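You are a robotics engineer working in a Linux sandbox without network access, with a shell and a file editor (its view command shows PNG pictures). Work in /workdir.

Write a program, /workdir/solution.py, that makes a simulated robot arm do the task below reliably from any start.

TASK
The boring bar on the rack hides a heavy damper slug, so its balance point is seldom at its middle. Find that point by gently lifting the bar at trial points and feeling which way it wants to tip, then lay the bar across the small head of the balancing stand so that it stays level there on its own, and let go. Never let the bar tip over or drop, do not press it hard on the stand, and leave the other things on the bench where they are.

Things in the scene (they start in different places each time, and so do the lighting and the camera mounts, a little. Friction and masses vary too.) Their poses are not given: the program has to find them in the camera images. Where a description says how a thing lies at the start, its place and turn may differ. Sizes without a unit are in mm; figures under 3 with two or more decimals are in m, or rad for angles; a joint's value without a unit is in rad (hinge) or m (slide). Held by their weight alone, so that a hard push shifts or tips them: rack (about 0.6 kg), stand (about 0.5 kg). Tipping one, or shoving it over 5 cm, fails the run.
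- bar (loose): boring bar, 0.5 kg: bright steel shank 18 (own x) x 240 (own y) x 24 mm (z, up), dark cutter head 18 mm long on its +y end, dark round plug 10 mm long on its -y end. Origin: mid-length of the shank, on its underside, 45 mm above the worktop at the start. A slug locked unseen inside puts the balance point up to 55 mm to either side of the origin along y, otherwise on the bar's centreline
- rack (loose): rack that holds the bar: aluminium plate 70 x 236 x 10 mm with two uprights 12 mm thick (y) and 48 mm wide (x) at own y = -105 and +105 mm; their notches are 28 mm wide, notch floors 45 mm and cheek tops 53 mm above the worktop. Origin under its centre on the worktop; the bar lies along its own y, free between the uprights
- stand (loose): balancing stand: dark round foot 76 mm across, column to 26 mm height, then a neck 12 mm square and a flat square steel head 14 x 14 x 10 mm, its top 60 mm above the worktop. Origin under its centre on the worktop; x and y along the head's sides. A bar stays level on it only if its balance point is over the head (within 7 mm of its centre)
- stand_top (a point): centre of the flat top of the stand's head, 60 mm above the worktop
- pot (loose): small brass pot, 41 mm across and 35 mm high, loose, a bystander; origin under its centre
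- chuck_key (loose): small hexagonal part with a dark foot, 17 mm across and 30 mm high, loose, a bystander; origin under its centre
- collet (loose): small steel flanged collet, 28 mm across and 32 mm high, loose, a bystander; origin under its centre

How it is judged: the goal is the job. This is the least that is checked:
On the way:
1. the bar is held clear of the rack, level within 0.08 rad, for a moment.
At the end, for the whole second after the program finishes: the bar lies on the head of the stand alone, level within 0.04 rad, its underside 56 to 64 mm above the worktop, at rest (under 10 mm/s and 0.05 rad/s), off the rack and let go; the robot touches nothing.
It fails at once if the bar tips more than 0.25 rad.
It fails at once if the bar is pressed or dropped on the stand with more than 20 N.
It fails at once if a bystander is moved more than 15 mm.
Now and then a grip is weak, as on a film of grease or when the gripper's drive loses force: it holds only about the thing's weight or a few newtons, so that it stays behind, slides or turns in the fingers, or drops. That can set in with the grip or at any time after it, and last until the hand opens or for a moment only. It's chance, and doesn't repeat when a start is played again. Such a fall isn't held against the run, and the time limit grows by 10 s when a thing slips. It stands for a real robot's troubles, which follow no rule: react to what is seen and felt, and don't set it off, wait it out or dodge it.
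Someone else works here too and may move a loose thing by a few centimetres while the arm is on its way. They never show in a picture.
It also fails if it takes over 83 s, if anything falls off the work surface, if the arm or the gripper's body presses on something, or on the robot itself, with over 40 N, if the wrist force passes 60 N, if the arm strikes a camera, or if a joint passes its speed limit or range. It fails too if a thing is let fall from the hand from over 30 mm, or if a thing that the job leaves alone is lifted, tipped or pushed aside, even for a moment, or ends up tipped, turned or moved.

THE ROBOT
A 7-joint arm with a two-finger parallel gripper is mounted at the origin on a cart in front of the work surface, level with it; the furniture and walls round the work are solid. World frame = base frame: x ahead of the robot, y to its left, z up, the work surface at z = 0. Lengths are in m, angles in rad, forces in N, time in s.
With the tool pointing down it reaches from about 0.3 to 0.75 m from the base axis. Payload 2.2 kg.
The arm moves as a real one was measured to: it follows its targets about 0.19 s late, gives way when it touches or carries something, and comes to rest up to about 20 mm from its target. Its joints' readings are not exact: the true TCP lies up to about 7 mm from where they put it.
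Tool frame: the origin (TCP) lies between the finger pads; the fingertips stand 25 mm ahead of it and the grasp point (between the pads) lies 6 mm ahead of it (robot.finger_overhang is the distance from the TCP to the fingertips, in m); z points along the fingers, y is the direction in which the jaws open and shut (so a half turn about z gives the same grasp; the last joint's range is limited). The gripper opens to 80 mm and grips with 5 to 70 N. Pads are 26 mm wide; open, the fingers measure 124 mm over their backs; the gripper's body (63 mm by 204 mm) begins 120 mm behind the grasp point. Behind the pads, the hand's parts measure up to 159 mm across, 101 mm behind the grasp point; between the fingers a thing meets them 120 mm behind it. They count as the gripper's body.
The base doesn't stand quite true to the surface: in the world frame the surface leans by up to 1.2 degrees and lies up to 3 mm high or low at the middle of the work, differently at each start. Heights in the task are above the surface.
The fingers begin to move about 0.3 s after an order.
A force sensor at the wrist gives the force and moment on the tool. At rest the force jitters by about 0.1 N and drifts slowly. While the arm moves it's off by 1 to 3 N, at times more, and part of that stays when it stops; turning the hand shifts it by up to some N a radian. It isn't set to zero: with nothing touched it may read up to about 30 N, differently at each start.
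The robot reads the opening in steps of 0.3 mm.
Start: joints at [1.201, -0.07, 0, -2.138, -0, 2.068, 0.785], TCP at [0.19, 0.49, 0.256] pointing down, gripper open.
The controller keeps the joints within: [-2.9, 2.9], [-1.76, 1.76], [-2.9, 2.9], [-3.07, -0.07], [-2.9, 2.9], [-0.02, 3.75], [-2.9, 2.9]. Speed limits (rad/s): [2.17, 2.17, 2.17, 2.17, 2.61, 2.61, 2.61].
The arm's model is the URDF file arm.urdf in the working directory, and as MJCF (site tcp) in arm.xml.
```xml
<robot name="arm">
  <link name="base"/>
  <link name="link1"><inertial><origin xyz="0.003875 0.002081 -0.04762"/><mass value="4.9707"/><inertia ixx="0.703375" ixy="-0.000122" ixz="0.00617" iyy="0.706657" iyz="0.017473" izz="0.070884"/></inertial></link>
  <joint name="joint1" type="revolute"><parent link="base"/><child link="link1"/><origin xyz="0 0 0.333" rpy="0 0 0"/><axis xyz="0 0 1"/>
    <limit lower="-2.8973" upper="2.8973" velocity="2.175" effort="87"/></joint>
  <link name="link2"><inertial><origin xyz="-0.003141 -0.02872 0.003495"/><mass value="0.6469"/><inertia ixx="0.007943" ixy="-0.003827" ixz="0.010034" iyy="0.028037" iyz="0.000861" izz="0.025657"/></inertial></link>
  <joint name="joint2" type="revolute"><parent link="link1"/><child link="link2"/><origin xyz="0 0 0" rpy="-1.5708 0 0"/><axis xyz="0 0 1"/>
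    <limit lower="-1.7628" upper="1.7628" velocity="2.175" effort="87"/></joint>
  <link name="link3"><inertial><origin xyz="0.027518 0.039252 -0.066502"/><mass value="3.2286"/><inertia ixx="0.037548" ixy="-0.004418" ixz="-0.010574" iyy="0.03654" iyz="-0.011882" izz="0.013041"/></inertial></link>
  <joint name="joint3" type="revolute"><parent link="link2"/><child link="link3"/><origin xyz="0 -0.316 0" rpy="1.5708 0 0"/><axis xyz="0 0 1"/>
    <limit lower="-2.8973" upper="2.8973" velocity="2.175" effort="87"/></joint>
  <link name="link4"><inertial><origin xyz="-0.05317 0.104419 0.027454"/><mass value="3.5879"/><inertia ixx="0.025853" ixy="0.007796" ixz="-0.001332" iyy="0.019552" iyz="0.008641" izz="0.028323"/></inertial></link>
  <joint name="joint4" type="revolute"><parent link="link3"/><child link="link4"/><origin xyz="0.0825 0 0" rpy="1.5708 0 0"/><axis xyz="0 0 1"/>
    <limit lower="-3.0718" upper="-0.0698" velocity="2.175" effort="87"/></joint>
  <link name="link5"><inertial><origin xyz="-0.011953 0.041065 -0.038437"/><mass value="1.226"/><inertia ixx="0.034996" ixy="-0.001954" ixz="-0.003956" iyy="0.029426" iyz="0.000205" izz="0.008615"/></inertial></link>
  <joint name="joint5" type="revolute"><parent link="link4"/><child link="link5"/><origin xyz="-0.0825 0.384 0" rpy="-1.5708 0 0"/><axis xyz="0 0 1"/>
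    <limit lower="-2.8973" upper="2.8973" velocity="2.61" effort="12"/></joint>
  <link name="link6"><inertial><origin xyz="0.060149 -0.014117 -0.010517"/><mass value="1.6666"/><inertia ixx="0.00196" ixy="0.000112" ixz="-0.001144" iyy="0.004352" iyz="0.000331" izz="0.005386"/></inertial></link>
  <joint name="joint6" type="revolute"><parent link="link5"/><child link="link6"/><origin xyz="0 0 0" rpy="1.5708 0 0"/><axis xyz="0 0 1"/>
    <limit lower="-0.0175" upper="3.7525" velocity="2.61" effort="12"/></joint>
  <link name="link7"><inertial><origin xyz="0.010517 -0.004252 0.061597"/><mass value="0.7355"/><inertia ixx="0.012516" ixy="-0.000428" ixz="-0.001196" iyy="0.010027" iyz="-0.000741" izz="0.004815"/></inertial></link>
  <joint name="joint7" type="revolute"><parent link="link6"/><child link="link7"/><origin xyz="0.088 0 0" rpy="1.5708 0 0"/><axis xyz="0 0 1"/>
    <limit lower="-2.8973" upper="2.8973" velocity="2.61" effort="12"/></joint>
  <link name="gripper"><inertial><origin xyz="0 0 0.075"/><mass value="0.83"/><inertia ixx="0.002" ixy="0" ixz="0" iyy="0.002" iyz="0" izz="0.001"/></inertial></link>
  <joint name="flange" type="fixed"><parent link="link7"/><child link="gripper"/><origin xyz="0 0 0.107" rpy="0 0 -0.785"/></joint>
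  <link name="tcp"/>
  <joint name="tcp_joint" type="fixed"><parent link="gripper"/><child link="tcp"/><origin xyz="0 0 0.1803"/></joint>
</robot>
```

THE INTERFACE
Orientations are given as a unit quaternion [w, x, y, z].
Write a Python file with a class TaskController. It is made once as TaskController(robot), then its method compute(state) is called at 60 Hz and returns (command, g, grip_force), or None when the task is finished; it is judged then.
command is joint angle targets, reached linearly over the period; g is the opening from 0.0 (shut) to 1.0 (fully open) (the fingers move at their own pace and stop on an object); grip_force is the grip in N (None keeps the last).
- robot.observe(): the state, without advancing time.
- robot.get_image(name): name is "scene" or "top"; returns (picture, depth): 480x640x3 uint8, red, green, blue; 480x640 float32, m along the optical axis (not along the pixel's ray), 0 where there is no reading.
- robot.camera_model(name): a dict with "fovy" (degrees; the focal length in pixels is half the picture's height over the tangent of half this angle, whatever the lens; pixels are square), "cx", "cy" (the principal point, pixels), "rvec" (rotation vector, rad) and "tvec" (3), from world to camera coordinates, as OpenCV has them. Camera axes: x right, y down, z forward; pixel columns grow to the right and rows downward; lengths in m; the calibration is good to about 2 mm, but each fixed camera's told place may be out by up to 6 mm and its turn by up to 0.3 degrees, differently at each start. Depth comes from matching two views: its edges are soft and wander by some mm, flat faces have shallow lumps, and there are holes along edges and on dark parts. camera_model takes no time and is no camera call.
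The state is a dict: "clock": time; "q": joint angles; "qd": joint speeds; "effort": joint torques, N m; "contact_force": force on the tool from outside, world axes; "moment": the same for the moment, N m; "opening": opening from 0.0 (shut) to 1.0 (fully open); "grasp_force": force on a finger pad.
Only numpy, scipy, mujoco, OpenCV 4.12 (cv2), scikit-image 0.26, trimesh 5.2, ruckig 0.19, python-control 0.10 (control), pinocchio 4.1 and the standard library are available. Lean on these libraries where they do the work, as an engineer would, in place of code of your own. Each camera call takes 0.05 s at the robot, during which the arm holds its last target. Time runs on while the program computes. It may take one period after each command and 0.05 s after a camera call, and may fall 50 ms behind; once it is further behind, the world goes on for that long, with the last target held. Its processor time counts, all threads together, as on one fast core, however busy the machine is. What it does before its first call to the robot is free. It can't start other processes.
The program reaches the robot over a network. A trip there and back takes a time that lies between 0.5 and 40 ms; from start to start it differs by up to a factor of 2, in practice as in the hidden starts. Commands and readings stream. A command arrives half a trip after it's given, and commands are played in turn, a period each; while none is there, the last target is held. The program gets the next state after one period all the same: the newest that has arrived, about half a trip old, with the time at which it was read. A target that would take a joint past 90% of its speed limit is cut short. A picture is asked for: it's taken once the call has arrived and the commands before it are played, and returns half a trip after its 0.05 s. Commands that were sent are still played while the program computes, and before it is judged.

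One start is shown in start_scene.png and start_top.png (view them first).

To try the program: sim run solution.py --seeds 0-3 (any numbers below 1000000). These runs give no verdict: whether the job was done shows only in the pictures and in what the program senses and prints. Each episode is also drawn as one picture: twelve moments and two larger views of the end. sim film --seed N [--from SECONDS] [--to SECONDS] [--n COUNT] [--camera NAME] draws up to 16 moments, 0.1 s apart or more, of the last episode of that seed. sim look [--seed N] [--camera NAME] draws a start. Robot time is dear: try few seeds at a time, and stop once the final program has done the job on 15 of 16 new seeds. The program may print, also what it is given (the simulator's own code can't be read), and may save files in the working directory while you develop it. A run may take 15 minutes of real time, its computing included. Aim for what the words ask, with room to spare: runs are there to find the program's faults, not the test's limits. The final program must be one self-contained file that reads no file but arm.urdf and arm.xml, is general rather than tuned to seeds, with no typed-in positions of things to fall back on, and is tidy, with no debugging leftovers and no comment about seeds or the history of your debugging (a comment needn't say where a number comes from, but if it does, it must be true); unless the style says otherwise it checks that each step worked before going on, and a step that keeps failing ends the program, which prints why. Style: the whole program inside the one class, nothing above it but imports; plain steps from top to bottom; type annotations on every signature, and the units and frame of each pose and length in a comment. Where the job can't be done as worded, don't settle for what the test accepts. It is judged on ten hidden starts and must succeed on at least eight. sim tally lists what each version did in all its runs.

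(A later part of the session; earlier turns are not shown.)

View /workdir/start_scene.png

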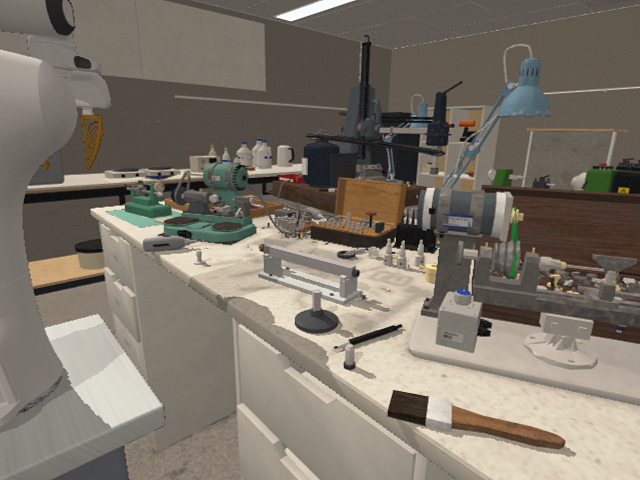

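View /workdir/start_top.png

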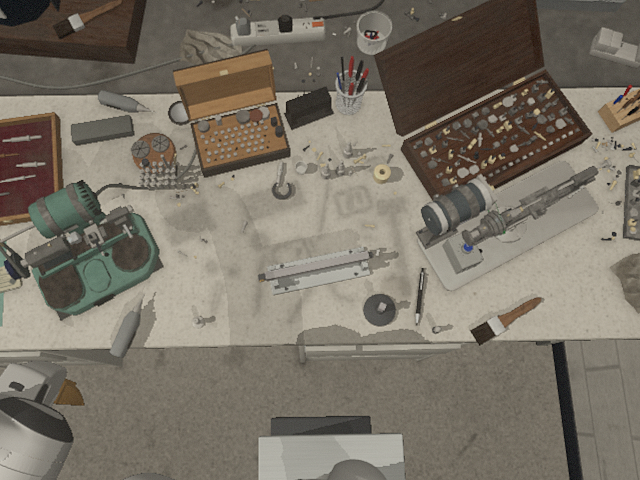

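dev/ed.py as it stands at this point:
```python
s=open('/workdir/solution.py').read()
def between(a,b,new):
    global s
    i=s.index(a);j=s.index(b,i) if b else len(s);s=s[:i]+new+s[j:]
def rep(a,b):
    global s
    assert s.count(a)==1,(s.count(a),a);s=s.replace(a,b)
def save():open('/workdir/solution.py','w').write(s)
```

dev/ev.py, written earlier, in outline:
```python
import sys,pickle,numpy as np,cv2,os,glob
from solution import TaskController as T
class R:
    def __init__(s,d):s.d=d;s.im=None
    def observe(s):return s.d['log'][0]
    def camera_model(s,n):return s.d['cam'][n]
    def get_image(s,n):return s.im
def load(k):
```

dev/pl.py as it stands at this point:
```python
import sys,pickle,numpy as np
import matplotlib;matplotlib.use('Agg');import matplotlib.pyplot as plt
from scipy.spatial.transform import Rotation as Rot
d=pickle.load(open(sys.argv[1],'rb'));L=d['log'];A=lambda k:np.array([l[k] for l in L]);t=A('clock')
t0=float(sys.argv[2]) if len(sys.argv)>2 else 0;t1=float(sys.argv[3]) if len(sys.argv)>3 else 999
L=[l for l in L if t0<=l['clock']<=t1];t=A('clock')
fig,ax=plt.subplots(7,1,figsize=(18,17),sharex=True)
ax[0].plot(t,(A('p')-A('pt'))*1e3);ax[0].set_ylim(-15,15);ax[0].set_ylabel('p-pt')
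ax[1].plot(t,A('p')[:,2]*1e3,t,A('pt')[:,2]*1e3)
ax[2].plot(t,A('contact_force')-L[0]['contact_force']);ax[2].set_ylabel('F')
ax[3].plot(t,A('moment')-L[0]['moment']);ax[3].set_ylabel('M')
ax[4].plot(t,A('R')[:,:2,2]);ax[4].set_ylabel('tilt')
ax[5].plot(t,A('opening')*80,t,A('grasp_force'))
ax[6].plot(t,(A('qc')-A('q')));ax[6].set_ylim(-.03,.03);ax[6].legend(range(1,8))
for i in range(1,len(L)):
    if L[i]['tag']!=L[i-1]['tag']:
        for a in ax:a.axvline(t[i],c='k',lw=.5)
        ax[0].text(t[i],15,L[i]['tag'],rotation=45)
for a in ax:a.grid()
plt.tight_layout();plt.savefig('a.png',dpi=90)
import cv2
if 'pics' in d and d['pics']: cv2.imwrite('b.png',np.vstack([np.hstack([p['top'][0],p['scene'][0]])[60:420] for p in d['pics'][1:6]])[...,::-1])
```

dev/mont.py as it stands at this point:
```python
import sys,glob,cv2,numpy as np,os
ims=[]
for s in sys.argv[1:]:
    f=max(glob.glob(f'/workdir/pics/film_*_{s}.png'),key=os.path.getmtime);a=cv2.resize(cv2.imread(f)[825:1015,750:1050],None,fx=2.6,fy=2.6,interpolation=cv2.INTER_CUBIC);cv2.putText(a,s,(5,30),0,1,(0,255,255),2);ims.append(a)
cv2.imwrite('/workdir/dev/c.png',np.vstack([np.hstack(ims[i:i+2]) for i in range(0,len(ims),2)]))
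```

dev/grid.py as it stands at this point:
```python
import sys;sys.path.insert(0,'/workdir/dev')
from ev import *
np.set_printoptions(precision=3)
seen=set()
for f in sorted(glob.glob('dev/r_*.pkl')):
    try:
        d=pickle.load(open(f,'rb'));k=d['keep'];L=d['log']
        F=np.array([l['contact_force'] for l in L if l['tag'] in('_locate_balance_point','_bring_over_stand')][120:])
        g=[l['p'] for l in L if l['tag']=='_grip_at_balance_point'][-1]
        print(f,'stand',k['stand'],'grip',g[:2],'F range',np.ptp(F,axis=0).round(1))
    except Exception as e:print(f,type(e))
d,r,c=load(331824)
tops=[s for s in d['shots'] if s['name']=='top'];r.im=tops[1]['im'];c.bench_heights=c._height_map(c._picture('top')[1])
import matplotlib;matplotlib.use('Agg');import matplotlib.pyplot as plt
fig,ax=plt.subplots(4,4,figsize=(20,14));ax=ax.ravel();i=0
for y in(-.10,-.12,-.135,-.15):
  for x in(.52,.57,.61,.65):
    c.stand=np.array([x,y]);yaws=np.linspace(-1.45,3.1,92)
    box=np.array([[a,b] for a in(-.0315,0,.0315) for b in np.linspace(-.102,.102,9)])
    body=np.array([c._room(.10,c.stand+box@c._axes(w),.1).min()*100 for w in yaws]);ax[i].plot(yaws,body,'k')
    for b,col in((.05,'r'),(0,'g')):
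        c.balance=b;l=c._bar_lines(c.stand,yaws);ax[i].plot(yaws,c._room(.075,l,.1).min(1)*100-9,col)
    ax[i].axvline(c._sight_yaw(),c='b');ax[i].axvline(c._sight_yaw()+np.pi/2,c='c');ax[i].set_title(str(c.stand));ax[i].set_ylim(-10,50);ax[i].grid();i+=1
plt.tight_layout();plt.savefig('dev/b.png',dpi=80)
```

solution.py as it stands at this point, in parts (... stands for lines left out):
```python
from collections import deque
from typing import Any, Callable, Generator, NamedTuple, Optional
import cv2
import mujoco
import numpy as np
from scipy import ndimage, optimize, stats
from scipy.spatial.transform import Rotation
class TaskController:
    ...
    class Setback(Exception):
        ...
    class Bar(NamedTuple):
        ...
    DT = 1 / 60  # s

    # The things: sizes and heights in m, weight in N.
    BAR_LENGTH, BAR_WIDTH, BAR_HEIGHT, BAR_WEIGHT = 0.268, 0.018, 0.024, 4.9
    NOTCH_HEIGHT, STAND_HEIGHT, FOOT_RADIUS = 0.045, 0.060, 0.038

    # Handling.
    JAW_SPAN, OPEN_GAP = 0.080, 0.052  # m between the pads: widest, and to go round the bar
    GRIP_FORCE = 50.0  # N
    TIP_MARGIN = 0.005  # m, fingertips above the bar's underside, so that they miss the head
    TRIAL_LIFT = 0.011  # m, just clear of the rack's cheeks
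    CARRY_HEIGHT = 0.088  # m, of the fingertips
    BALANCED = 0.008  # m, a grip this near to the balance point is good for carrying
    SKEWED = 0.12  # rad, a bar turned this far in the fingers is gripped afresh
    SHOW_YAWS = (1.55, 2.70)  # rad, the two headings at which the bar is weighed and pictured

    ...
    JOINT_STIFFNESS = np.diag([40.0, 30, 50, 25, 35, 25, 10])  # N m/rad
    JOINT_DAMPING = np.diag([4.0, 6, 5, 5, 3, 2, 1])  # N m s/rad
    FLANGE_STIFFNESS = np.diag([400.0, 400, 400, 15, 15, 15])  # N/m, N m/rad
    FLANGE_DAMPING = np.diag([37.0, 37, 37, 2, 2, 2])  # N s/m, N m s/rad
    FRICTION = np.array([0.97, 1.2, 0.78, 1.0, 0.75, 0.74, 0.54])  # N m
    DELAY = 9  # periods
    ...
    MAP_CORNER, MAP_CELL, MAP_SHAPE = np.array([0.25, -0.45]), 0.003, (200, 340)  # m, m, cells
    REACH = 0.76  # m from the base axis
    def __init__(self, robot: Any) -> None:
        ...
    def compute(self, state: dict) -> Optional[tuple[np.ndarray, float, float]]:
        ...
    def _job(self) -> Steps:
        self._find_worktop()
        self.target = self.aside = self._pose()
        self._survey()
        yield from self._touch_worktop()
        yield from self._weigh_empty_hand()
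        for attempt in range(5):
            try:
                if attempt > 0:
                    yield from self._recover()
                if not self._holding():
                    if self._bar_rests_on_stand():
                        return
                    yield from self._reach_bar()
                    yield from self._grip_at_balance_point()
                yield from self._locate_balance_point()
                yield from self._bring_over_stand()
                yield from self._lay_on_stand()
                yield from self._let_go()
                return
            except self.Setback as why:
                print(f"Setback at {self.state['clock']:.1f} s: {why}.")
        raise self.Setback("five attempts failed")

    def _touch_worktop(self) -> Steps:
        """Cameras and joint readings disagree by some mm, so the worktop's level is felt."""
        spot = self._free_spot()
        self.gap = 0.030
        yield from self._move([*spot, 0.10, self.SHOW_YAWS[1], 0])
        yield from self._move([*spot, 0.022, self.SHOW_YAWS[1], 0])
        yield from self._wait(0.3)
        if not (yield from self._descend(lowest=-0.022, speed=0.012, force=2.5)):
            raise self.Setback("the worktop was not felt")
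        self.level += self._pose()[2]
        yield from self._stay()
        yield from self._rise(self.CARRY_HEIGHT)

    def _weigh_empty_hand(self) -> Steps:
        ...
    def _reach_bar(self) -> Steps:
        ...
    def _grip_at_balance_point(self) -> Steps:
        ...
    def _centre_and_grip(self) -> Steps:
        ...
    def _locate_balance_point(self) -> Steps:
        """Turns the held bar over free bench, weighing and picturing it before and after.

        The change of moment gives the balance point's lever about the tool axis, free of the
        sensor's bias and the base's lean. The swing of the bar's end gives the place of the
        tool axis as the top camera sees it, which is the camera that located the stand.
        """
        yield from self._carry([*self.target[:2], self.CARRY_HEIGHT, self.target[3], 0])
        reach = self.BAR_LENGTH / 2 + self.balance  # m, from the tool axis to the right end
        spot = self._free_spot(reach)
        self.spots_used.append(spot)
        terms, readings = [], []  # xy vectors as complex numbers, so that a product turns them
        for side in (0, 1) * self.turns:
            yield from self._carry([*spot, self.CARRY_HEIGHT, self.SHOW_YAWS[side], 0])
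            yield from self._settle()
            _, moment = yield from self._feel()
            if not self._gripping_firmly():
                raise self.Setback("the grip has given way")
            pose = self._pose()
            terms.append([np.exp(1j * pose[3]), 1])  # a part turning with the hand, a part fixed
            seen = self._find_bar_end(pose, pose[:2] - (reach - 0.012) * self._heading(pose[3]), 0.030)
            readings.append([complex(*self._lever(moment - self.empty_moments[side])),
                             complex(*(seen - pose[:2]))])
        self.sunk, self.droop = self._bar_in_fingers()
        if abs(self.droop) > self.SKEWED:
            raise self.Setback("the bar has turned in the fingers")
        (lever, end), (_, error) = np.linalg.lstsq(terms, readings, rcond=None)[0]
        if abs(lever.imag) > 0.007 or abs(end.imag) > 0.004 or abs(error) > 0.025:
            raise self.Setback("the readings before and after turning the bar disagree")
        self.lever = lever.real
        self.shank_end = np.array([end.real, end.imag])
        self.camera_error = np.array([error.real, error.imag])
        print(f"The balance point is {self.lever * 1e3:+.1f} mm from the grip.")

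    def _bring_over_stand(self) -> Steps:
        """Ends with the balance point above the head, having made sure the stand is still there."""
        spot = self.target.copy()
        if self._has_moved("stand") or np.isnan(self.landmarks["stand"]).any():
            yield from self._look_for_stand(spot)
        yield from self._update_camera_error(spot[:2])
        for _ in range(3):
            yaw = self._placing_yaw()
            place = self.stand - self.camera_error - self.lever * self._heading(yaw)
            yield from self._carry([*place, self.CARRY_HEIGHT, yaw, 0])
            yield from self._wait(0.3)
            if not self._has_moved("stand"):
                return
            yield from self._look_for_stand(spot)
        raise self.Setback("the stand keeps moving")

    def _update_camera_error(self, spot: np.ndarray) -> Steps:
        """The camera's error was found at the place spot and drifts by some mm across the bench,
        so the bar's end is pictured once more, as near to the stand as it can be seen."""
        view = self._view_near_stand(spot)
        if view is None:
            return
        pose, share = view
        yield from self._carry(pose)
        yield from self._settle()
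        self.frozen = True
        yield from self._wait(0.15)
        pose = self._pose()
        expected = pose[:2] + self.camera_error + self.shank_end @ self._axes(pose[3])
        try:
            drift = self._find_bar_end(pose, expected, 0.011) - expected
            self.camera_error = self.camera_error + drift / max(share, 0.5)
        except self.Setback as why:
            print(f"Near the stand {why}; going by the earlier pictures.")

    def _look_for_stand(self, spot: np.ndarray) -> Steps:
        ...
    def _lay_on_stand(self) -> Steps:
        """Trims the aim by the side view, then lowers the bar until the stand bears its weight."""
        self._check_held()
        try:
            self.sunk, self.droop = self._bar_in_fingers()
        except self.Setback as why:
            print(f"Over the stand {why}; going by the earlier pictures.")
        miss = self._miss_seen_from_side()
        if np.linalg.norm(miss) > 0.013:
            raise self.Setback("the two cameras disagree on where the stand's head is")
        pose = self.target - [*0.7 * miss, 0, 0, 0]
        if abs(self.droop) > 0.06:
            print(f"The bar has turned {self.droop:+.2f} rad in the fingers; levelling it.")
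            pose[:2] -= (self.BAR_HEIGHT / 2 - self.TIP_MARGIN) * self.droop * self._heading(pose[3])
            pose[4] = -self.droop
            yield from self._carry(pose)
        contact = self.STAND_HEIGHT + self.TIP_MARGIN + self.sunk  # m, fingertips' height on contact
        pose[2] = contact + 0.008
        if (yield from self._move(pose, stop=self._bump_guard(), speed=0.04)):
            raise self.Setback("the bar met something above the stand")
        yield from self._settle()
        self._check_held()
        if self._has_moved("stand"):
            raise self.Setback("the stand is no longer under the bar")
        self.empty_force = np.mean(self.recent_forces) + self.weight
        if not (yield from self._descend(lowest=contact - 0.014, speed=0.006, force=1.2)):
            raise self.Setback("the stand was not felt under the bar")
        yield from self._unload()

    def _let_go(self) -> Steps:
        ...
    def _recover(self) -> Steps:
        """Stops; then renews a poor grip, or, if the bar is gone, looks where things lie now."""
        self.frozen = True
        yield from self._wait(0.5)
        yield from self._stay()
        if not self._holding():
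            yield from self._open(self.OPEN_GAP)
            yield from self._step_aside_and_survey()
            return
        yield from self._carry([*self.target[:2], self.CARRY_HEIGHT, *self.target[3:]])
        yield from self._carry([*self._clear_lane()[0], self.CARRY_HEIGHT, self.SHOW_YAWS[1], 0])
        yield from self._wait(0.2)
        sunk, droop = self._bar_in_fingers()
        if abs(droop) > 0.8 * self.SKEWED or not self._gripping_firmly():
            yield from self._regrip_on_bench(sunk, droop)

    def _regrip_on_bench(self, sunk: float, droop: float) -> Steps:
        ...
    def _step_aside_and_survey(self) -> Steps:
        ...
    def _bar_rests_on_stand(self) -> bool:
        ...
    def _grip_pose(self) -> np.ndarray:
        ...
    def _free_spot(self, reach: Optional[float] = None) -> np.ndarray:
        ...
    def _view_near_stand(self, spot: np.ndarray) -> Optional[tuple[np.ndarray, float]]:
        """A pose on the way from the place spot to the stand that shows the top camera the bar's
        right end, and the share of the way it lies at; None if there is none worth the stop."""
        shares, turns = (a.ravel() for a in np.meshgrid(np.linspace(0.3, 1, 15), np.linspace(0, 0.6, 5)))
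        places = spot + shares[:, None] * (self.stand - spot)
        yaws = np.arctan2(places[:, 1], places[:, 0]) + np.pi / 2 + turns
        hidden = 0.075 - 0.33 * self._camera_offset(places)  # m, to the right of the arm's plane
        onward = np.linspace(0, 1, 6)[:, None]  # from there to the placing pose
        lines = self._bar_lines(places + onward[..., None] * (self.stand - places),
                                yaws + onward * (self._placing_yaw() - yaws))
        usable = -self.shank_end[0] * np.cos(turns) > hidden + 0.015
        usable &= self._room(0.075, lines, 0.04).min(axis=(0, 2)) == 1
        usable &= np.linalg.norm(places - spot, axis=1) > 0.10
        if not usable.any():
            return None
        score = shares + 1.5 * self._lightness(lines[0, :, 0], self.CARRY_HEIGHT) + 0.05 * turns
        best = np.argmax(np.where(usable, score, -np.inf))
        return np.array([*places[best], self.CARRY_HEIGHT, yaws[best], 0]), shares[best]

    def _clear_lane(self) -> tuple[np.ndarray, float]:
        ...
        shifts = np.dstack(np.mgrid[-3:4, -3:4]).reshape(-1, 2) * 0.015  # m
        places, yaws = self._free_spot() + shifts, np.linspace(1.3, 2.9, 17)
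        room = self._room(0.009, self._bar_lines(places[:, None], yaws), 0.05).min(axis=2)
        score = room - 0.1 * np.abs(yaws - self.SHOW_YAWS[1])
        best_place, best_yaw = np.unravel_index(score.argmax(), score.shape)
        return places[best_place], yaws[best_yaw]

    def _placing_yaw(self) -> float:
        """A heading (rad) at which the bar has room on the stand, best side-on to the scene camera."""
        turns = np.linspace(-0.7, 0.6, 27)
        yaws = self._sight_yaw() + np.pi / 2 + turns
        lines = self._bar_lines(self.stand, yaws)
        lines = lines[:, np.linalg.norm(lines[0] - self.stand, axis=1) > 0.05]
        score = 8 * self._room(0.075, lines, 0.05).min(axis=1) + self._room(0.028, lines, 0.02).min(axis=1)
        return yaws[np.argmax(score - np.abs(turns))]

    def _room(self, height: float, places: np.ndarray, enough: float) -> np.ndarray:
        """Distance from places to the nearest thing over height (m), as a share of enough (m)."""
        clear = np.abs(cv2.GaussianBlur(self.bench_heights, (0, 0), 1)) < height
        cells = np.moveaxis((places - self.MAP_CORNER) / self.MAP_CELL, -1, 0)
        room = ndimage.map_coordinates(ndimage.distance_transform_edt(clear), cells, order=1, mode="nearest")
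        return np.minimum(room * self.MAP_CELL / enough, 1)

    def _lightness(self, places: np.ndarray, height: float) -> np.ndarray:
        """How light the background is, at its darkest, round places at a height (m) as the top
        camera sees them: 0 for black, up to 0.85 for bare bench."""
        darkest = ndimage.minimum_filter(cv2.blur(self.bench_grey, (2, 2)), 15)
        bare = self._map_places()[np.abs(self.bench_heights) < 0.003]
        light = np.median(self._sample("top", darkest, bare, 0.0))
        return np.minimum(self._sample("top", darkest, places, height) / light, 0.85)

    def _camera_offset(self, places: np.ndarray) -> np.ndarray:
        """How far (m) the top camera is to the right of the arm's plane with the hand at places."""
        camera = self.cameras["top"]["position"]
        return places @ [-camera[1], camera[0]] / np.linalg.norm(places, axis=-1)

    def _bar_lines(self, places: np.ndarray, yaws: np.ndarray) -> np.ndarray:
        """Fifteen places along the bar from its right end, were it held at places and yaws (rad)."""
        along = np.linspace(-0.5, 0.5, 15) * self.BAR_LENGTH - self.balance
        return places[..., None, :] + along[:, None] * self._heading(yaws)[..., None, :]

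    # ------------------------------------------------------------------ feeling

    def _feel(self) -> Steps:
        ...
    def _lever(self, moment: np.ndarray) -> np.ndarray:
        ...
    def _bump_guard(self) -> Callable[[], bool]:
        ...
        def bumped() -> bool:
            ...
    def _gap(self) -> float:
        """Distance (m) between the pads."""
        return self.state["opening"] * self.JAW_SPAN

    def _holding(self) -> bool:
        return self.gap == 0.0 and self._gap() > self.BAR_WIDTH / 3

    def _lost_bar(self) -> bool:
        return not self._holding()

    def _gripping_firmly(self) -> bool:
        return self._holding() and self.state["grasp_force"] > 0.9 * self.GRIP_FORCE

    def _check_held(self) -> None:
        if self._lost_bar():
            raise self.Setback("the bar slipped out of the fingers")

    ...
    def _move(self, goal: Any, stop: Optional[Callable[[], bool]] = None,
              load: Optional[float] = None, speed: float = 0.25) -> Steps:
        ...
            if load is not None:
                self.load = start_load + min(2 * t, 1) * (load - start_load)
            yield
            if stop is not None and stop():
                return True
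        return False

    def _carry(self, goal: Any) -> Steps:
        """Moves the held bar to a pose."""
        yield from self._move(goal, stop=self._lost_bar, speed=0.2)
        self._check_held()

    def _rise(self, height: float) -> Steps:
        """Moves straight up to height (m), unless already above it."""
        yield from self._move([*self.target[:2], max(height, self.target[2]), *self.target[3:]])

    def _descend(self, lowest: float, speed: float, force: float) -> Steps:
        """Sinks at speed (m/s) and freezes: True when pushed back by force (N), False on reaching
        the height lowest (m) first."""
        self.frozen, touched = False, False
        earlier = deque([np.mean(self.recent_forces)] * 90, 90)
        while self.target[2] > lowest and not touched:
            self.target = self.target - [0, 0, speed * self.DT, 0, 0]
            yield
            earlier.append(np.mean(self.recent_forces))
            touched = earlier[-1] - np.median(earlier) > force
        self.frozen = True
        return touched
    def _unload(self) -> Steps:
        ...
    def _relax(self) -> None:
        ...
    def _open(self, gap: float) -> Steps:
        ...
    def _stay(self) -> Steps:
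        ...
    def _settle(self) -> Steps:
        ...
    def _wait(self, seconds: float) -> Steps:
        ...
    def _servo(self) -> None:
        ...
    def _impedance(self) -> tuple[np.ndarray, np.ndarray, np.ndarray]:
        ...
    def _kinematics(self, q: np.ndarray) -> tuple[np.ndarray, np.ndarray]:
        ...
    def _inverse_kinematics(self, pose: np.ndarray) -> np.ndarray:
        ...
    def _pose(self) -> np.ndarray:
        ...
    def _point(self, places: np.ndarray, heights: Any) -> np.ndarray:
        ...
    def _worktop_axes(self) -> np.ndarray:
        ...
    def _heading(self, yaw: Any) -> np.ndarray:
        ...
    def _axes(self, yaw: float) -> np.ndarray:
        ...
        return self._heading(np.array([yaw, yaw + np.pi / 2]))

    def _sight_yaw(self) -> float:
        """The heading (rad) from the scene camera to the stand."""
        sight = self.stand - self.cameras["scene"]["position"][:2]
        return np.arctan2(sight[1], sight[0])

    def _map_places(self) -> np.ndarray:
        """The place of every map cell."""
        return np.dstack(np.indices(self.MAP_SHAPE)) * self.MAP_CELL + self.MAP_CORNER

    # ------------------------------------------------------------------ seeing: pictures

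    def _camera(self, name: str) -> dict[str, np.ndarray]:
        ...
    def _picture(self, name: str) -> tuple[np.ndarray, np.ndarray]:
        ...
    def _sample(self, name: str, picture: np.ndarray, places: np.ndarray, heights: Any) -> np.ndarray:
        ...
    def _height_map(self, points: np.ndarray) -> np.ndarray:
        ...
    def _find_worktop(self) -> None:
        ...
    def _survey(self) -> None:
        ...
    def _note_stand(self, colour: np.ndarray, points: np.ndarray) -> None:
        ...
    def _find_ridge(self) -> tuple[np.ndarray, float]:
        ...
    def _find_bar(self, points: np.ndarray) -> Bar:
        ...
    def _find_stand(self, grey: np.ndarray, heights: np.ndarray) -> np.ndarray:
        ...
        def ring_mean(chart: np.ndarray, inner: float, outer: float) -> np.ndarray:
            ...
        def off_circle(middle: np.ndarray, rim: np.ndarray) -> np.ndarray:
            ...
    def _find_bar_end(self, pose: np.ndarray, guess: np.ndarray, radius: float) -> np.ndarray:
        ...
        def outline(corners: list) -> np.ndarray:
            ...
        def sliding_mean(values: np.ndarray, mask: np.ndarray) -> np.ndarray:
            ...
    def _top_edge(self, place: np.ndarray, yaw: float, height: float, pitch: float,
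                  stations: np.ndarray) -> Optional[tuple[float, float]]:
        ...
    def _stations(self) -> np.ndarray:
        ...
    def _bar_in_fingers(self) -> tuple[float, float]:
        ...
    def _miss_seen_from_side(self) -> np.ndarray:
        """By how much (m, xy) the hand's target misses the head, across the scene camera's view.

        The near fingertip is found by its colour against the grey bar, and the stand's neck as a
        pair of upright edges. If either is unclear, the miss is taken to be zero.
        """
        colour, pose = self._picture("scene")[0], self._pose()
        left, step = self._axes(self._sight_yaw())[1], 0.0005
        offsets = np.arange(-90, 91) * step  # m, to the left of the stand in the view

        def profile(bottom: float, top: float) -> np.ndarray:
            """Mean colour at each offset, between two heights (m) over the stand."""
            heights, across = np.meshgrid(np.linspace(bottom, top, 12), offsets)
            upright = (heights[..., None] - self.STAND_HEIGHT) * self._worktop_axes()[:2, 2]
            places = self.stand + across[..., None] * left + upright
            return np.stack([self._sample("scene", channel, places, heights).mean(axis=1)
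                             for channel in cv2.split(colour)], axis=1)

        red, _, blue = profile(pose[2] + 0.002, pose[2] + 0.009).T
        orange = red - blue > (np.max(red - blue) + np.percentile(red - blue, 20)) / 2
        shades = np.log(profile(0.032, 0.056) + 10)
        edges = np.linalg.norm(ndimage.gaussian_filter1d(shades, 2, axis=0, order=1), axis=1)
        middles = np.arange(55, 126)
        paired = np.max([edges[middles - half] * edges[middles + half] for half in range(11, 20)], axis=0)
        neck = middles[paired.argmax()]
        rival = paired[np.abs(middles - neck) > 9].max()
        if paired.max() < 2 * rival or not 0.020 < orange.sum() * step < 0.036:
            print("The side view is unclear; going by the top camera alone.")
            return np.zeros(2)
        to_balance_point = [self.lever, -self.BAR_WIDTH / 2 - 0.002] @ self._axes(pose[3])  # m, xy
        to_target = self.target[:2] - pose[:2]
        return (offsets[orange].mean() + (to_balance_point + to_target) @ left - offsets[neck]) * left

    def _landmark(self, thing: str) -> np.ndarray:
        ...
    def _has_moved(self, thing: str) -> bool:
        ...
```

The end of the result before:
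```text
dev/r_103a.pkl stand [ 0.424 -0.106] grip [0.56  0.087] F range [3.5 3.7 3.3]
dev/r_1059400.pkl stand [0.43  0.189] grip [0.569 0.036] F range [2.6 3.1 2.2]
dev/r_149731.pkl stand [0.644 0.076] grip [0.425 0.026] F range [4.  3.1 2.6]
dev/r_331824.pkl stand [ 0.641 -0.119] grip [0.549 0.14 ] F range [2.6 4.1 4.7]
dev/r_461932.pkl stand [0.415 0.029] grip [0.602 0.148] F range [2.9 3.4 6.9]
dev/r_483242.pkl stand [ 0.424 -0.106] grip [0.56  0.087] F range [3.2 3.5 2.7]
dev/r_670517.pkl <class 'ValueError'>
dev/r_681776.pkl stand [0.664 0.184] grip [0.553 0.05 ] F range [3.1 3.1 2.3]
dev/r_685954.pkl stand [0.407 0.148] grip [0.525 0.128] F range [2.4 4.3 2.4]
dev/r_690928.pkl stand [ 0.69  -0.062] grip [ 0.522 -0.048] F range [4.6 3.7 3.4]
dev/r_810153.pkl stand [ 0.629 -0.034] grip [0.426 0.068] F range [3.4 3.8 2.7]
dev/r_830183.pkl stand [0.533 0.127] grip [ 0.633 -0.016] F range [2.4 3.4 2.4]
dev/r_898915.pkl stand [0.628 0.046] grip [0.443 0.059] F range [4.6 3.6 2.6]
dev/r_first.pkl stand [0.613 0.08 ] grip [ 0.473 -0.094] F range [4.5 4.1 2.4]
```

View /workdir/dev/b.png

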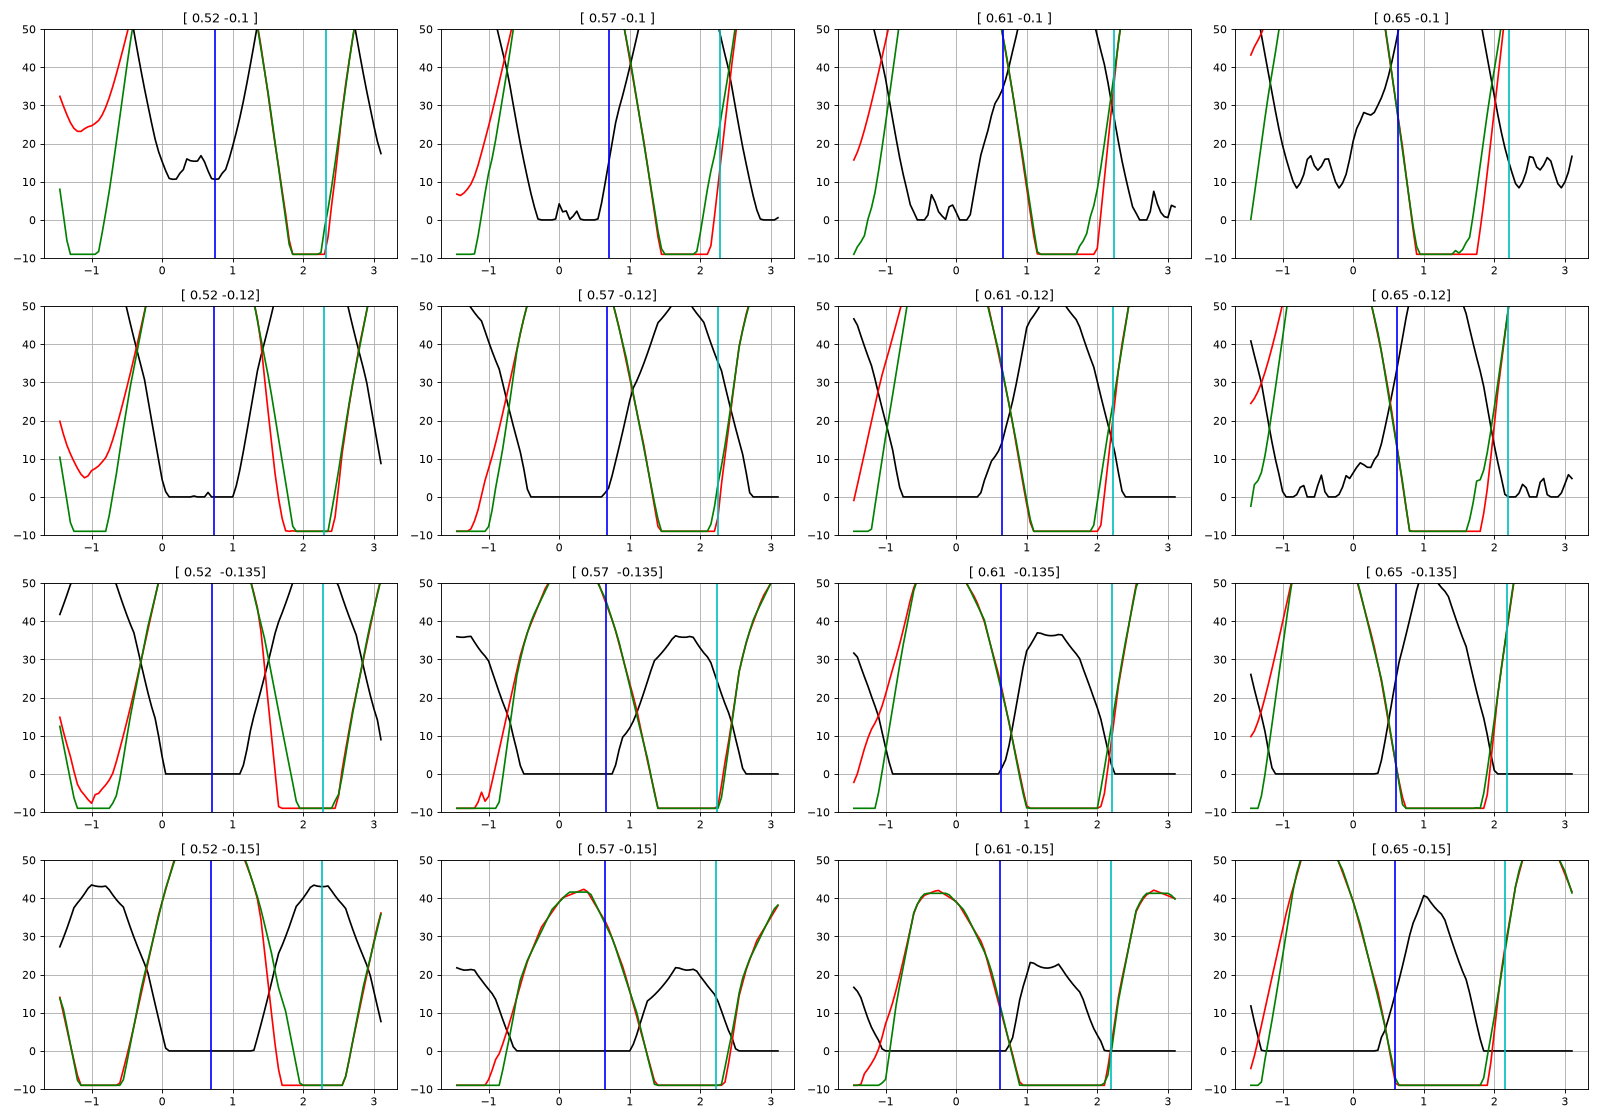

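```bash
cd /workdir; cp solution.py dev/v17.py; cat > dev/e20.py <<'E'
import sys;sys.path.insert(0,'/workdir/dev')
import ed
from ed import rep,between,save
rep('''    GRIP_FORCE = 50.0  # N
''','''    BODY_LENGTH, BODY_WIDTH = 0.204, 0.063  # m, of the gripper: across and along the held bar
    GRIP_FORCE = 50.0  # N
''')
rep('''        onward = np.linspace(0, 1, 6)[:, None]  # from there to the placing pose
        lines = self._bar_lines(places + onward[..., None] * (self.stand - places),
                                yaws + onward * (self._placing_yaw() - yaws))
        usable = -self.shank_end[0] * np.cos(turns) > hidden + 0.015
        usable &= self._room(0.075, lines, 0.04).min(axis=(0, 2)) == 1
''','''        onward = self._route_clearances(places, yaws, self.stand, self._placing_yaw()).max(axis=-1)
        usable = -self.shank_end[0] * np.cos(turns) > hidden + 0.015
        usable &= (self._clearance(places, yaws) == 1) & (onward > 0.9 * onward.max())
''')
rep('''        score = shares + 1.5 * self._lightness(lines[0, :, 0], self.CARRY_HEIGHT) + 0.05 * turns
''','''        ends = self._bar_lines(places, yaws)[:, 0]
        score = shares + 1.5 * self._lightness(ends, self.CARRY_HEIGHT) + 0.05 * turns
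''')
between('    def _placing_yaw','    def _room(','''    def _placing_yaw(self) -> float:
        """A heading (rad) with room for bar and hand at the stand, best side-on to the scene camera."""
        turns = np.linspace(-2.4, 0.6, 76)
        yaws = self._sight_yaw() + np.pi / 2 + turns
        lines = self._bar_lines(self.stand, yaws)
        lines = lines[:, np.linalg.norm(lines[0] - self.stand, axis=1) > 0.05]
        score = 8 * self._clearance(self.stand, yaws) + 2 * self._room(0.028, lines, 0.02).min(axis=1)
        return yaws[np.argmax(score - np.abs(turns))]

    def _clearance(self, places: np.ndarray, yaws: np.ndarray) -> np.ndarray:
        """How far the held bar and the gripper's body keep from tall things with the hand at
        places and yaws (rad), as a share of 0.03 m."""
        along, across = (self._heading(yaws + turn)[..., None, :] for turn in (0, np.pi / 2))
        bar = self._bar_lines(places, yaws)
        body = places[..., None, :] + np.linspace(-0.5, 0.5, 7)[:, None] * self.BODY_LENGTH * across
        outline = [bar + side * self.BAR_WIDTH * across for side in (-0.5, 0.5)]
        outline += [body + side * self.BODY_WIDTH * along for side in (-0.5, 0, 0.5)]
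        return self._room(0.075, np.concatenate(outline, axis=-2), 0.03).min(axis=-1)

    def _route_clearances(self, places: np.ndarray, yaws: np.ndarray,
                          goal_place: np.ndarray, goal_yaw: float) -> np.ndarray:
        """The least clearance from places and yaws (rad) to a goal by three routes (the last
        axis): turning on the way, turning first and turning last."""
        steady = np.linspace(0, 1, 15)
        early, late = np.minimum(2 * steady, 1), np.maximum(2 * steady - 1, 0)
        moved, turned = np.array([steady, late, early])[..., None], np.array([steady, early, late])
        places, yaws = places[..., None, None, :], yaws[..., None, None]
        return self._clearance(places + moved * (goal_place - places),
                               yaws + turned * (goal_yaw - yaws)).min(axis=-1)

''')
between('    def _carry(','    def _rise(','''    def _carry(self, goal: Any) -> Steps:
        """Moves the held bar to a pose, making its turn where there is room for it."""
        start, force = self.target.copy(), np.array(self.state["contact_force"])

        def upset() -> bool:
            return not self._holding() or np.linalg.norm(self.state["contact_force"] - force) > 12.0

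        routes = [[goal], [[*start[:3], *goal[3:]], goal], [[*goal[:3], *start[3:]], goal]]
        clearances = self._route_clearances(start[:2], np.array(start[3]), np.array(goal[:2]), goal[3])
        for pose in routes[np.argmax(clearances + [0.1, 0, 0])]:
            stopped = yield from self._move(pose, stop=upset, speed=0.2)
            self._check_held()
            if stopped:
                raise self.Setback("the hand or the bar met something on the way")

''')
rep('''    def _lost_bar(self) -> bool:
        return not self._holding()

''','')
rep("        if self._lost_bar():","        if not self._holding():")
save()
E
python dev/e20.py; grep -n _lost_bar solution.py
cat > dev/yawchk.py <<'E'
import sys,time;sys.path.insert(0,'/workdir/dev')
from ev import *
import v17
np.set_printoptions(precision=2)
for f in sorted(glob.glob('dev/r_*.pkl')):
    try:
        d,r,c=load(f[6:-4]);r.im=[s for s in d['shots'] if s['name']=='top'][1]['im'];c.bench_heights=c._height_map(c._picture('top')[1]);c.bench_grey=r.im[0].mean(2)
        spot=d['ends'][0]['pose'][:2]
        if not c.shank_end is None:pass
        else:c.shank_end=np.array([-.12-c.balance,0])
        o=v17.TaskController(r);o.__dict__.update(c.__dict__)
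        t=time.process_time();v=c._view_near_stand(spot);t=time.process_time()-t
        vo=o._view_near_stand(spot);y=c._placing_yaw();s=c._sight_yaw()+np.pi/2
        st=v[0] if v else np.r_[spot,0,2.7]
        print(f,c.stand,'turn new %.2f old %.2f clear %.2f'%(y-s,o._placing_yaw()-s,c._clearance(c.stand,np.array(y))),v and np.hstack(v)[[0,1,3,5]],vo and np.hstack(vo)[[0,1,3,5]],c._route_clearances(st[:2],np.array(st[3]),c.stand,y),'%.3f s'%t)
    except Exception as e:print(f,repr(e))
d,r,c=load(331824);r.im=[s for s in d['shots'] if s['name']=='top'][1]['im'];c.bench_heights=c._height_map(c._picture('top')[1]);c.bench_grey=r.im[0].mean(2);spot=d['ends'][0]['pose'][:2]
for yy in(-.08,-.10,-.12,-.135):
  for x in(.52,.57,.61,.65,.69):
    c.stand=np.array([x,yy]);y=c._placing_yaw();v=c._view_near_stand(spot);st=v[0] if v else np.r_[spot,0,2.7]
    print(c.stand,'turn %.2f clear %.2f'%(y-c._sight_yaw()-np.pi/2,c._clearance(c.stand,np.array(y))),v and np.hstack(v)[[0,1,3,5]],c._route_clearances(st[:2],np.array(st[3]),c.stand,y))
E
python dev/yawchk.py
```

```text
dev/r_103a.pkl [ 0.42 -0.11] turn new -0.24 old -0.40 clear 1.00 None None [0.46 1.   0.  ] 0.019 s
dev/r_1059400.pkl [0.43 0.19] turn new 0.00 old 0.00 clear 1.00 None None [1. 1. 1.] 0.018 s
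dev/r_149731.pkl [0.64 0.08] turn new -0.16 old -0.15 clear 1.00 None None [1. 1. 1.] 0.019 s
dev/r_331824.pkl [ 0.64 -0.12] turn new -1.60 old 0.50 clear 0.71 [0.6  0.01 2.04 0.7 ] [ 0.62 -0.06  2.08  0.85] [0.   0.71 0.  ] 0.030 s
dev/r_461932.pkl [0.42 0.03] turn new 0.00 old 0.00 clear 1.00 None None [1. 1. 1.] 0.017 s
dev/r_483242.pkl [ 0.42 -0.11] turn new -0.24 old -0.40 clear 1.00 [ 0.42 -0.11  1.78  1.  ] [ 0.42 -0.11  1.78  1.  ] [1. 1. 1.] 0.029 s
dev/r_670517.pkl IndexError('list index out of range')
dev/r_681776.pkl [0.66 0.18] turn new 0.00 old 0.00 clear 1.00 None None [1. 1. 1.] 0.016 s
dev/r_685954.pkl [0.41 0.15] turn new -0.96 old 0.00 clear 1.00 None None [1. 1. 1.] 0.017 s
dev/r_690928.pkl [ 0.69 -0.06] turn new -0.28 old -0.30 clear 1.00 [ 0.69 -0.06  1.48  1.  ] [ 0.69 -0.06  1.48  1.  ] [1. 1. 1.] 0.030 s
dev/r_810153.pkl [ 0.63 -0.03] turn new 0.00 old 0.00 clear 1.00 [ 0.63 -0.03  2.12  1.  ] [ 0.63 -0.03  2.12  1.  ] [1. 1. 1.] 0.029 s
dev/r_830183.pkl [0.53 0.13] turn new 0.44 old 0.40 clear 1.00 None None [1. 1. 1.] 0.017 s
dev/r_898915.pkl [0.63 0.05] turn new 0.00 old 0.00 clear 1.00 None None [1. 1. 1.] 0.018 s
dev/r_first.pkl [0.61 0.08] turn new 0.00 old 0.00 clear 1.00 None None [1. 1. 1.] 0.018 s
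[ 0.52 -0.08] turn 0.12 clear 1.00 [ 0.51 -0.    2.02  0.8 ] [0.87 1.   0.  ]
[ 0.57 -0.08] turn 0.00 clear 1.00 [ 0.56 -0.04  2.1   0.9 ] [1.   1.   0.18]
[ 0.61 -0.08] turn 0.04 clear 1.00 [ 0.6  -0.06  2.07  0.95] [1.   1.   0.83]
[ 0.65 -0.08] turn -0.28 clear 1.00 [ 0.63 -0.04  2.11  0.9 ] [1. 1. 1.]
[ 0.69 -0.08] turn 0.60 clear 1.00 [ 0.67 -0.04  1.66  0.9 ] [1.   1.   0.73]
[ 0.52 -0.1 ] turn 0.24 clear 1.00 [ 0.51 -0.02  2.13  0.8 ] [0.89 1.   0.  ]
[ 0.57 -0.1 ] turn 0.12 clear 1.00 [ 0.55 -0.02  2.14  0.8 ] [1. 1. 0.]
[ 0.61 -0.1 ] turn -0.04 clear 0.96 [ 0.59 -0.04  2.1   0.85] [0.96 0.96 0.56]
[ 0.65 -0.1 ] turn -1.60 clear 1.00 [0.61 0.   2.17 0.75] [0. 1. 0.]
[ 0.69 -0.1 ] turn -0.16 clear 1.00 [ 0.66 -0.04  1.81  0.85] [1. 1. 1.]
[ 0.52 -0.12] turn 0.44 clear 1.00 [ 0.51 -0.01  2.14  0.75] [1. 1. 0.]
[ 0.57 -0.12] turn 0.20 clear 0.67 [ 0.55 -0.03  2.11  0.8 ] [0.67 0.67 0.  ]
[ 0.61 -0.12] turn -1.44 clear 0.72 [0.57 0.01 2.18 0.7 ] [0.   0.72 0.  ]
[ 0.65 -0.12] turn -1.64 clear 0.75 [0.6  0.01 2.03 0.7 ] [0.   0.75 0.  ]
[ 0.69 -0.12] turn -1.84 clear 1.00 [0.63 0.01 2.03 0.7 ] [0. 1. 0.]
[ 0.52 -0.14] turn 0.56 clear 0.90 [ 0.51 -0.    2.02  0.7 ] [0.9 0.9 0. ]
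[ 0.57 -0.14] turn -1.12 clear 0.49 [ 0.55 -0.    2.02  0.7 ] [0.   0.49 0.  ]
[ 0.61 -0.14] turn 0.44 clear 0.00 None [0. 0. 0.]
[ 0.65 -0.14] turn -1.68 clear 0.42 [ 0.6  -0.    2.17  0.7 ] [0.   0.42 0.  ]
[ 0.69 -0.14] turn -1.88 clear 0.76 [ 0.63 -0.    2.17  0.7 ] [0.   0.76 0.  ]
```

```bash
cd /workdir; cat > dev/e21.py <<'E'
import sys;sys.path.insert(0,'/workdir/dev')
from ed import rep,between,save
rep('''            yield from self._wait(0.3)
            if not self._has_moved("stand"):
                return
''','''            yield from self._wait(0.3)
            if not self._stand_gone_from_under():
                return
''')
rep('''        if self._has_moved("stand"):
            raise self.Setback("the stand is no longer under the bar")''','''        if self._stand_gone_from_under():
            raise self.Setback("the stand is no longer under the bar")''')
rep('''        pose = self._pose()
        top, pitch = pose[2] - self.TIP_MARGIN + self.BAR_HEIGHT, pose[4]
''','''        if self._side_on() < 0.5:
            raise self.Setback("the held bar is seen end-on")
        pose = self._pose()
        top, pitch = pose[2] - self.TIP_MARGIN + self.BAR_HEIGHT, pose[4]
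''')
rep('''        if paired.max() < 2 * rival or not 0.020 < orange.sum() * step < 0.036:
''','''        if self._side_on() < 0.75 or paired.max() < 2 * rival or not 0.020 < orange.sum() * step < 0.036:
''')
rep('''    def _map_places(self)''','''    def _side_on(self) -> float:
        """How squarely the scene camera sees the held bar: 1 from its side, 0 from its end."""
        sight = self.target[:2] - self.cameras["scene"]["position"][:2]
        return abs(self._axes(self.target[3])[1] @ sight) / np.linalg.norm(sight)

    def _map_places(self)''')
import ed
ed.s+='''
    def _stand_gone_from_under(self) -> bool:
        """Like _has_moved, with the bar over the stand: seen end-on, the bar may hide the neck."""
        hidden = self._side_on() < 0.3 and np.isnan(self._landmark("stand")).any()
        return not hidden and self._has_moved("stand")
'''
save()
E
python dev/e21.py
(cat solution.py; echo; echo "EVAL=1"; cat dev/wrap.py; cat <<'E'
_B2=TaskController
class TaskController(_B2):
    def _landmark(self,t):
        r=super()._landmark(t)
        if t=='stand':print('  lm %.1f'%self.state['clock'],np.round(r*1e3,1))
        return r
    def _top_edge(self,*a):
        r=super()._top_edge(*a);print('  edge',r);return r
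    def _recover(self):
        self._picture('top');self._picture('scene')
        raise RuntimeError('stop')
        yield
E
) > dev/run.py; sim run dev/run.py --seeds 205 | grep -v '^  *File'; python dev/ev.py 331824; cd dev; python pl.py r_331824.pkl 40 65
```

View /workdir/dev/b.png

View /workdir/dev/a.png

```text
seed 205: ran (62.25 s, 0.31 s of it while the program computed)
  peaks (forces smoothed over 0.04 s; joint_speed as a share of its limit): {'wrist_N': 5.73, 'joint_speed': 0.76}; upsets: ['stand was moved 21 mm at 19.4 s']
  printed:
      edge (np.float64(0.0668385404298703), np.float64(0.034385849357196234))
      bar [0.551 0.106 0.045 1.787 0.   ]
      lm 0.0 [ 2.1 -0.8]
    Trial lift at +0 mm: 5.2 N, acting +32.7 mm from there.
    Trial lift at +33 mm: 5.4 N, acting -0.2 mm from there.
      edge (np.float64(0.10190530738860415), np.float64(0.009079731657480746))
      in fingers [0.005 0.009]
    The balance point is -1.8 mm from the grip.
      lm 41.6 [  0.3 -21.4]
      lm 41.6 [  0.1 -21. ]
    The stand may have been moved; looking again.
      lm 42.2 [ 3.7 -2. ]
      view [0.6  0.01 0.09 2.04 0.   0.7 ] stand [ 0.64 -0.12] end [-158.9    0.5]
      drift [0.7 3.1]
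      lm 48.4 [nan nan]
    Over the stand the held bar is seen end-on; going by the earlier pictures.
    The side view is unclear; going by the top camera alone.
      miss 0.0 lever -1.8 cam [-4.5  4.6] turns 2 yaw off -1.6
      lm 49.7 [nan nan]
      edge (np.float64(0.08356912972365423), np.float64(-0.019276287432365324))
    finished at 57.2833
    Done: the bar lies level on the stand.
    log 331824
seed 205 drawn, picture: /workdir/pics/film_46_205.png
1 run
331824 error at plug end [-1.5 -2. ] cutter end [-0.5 -2. ]
```

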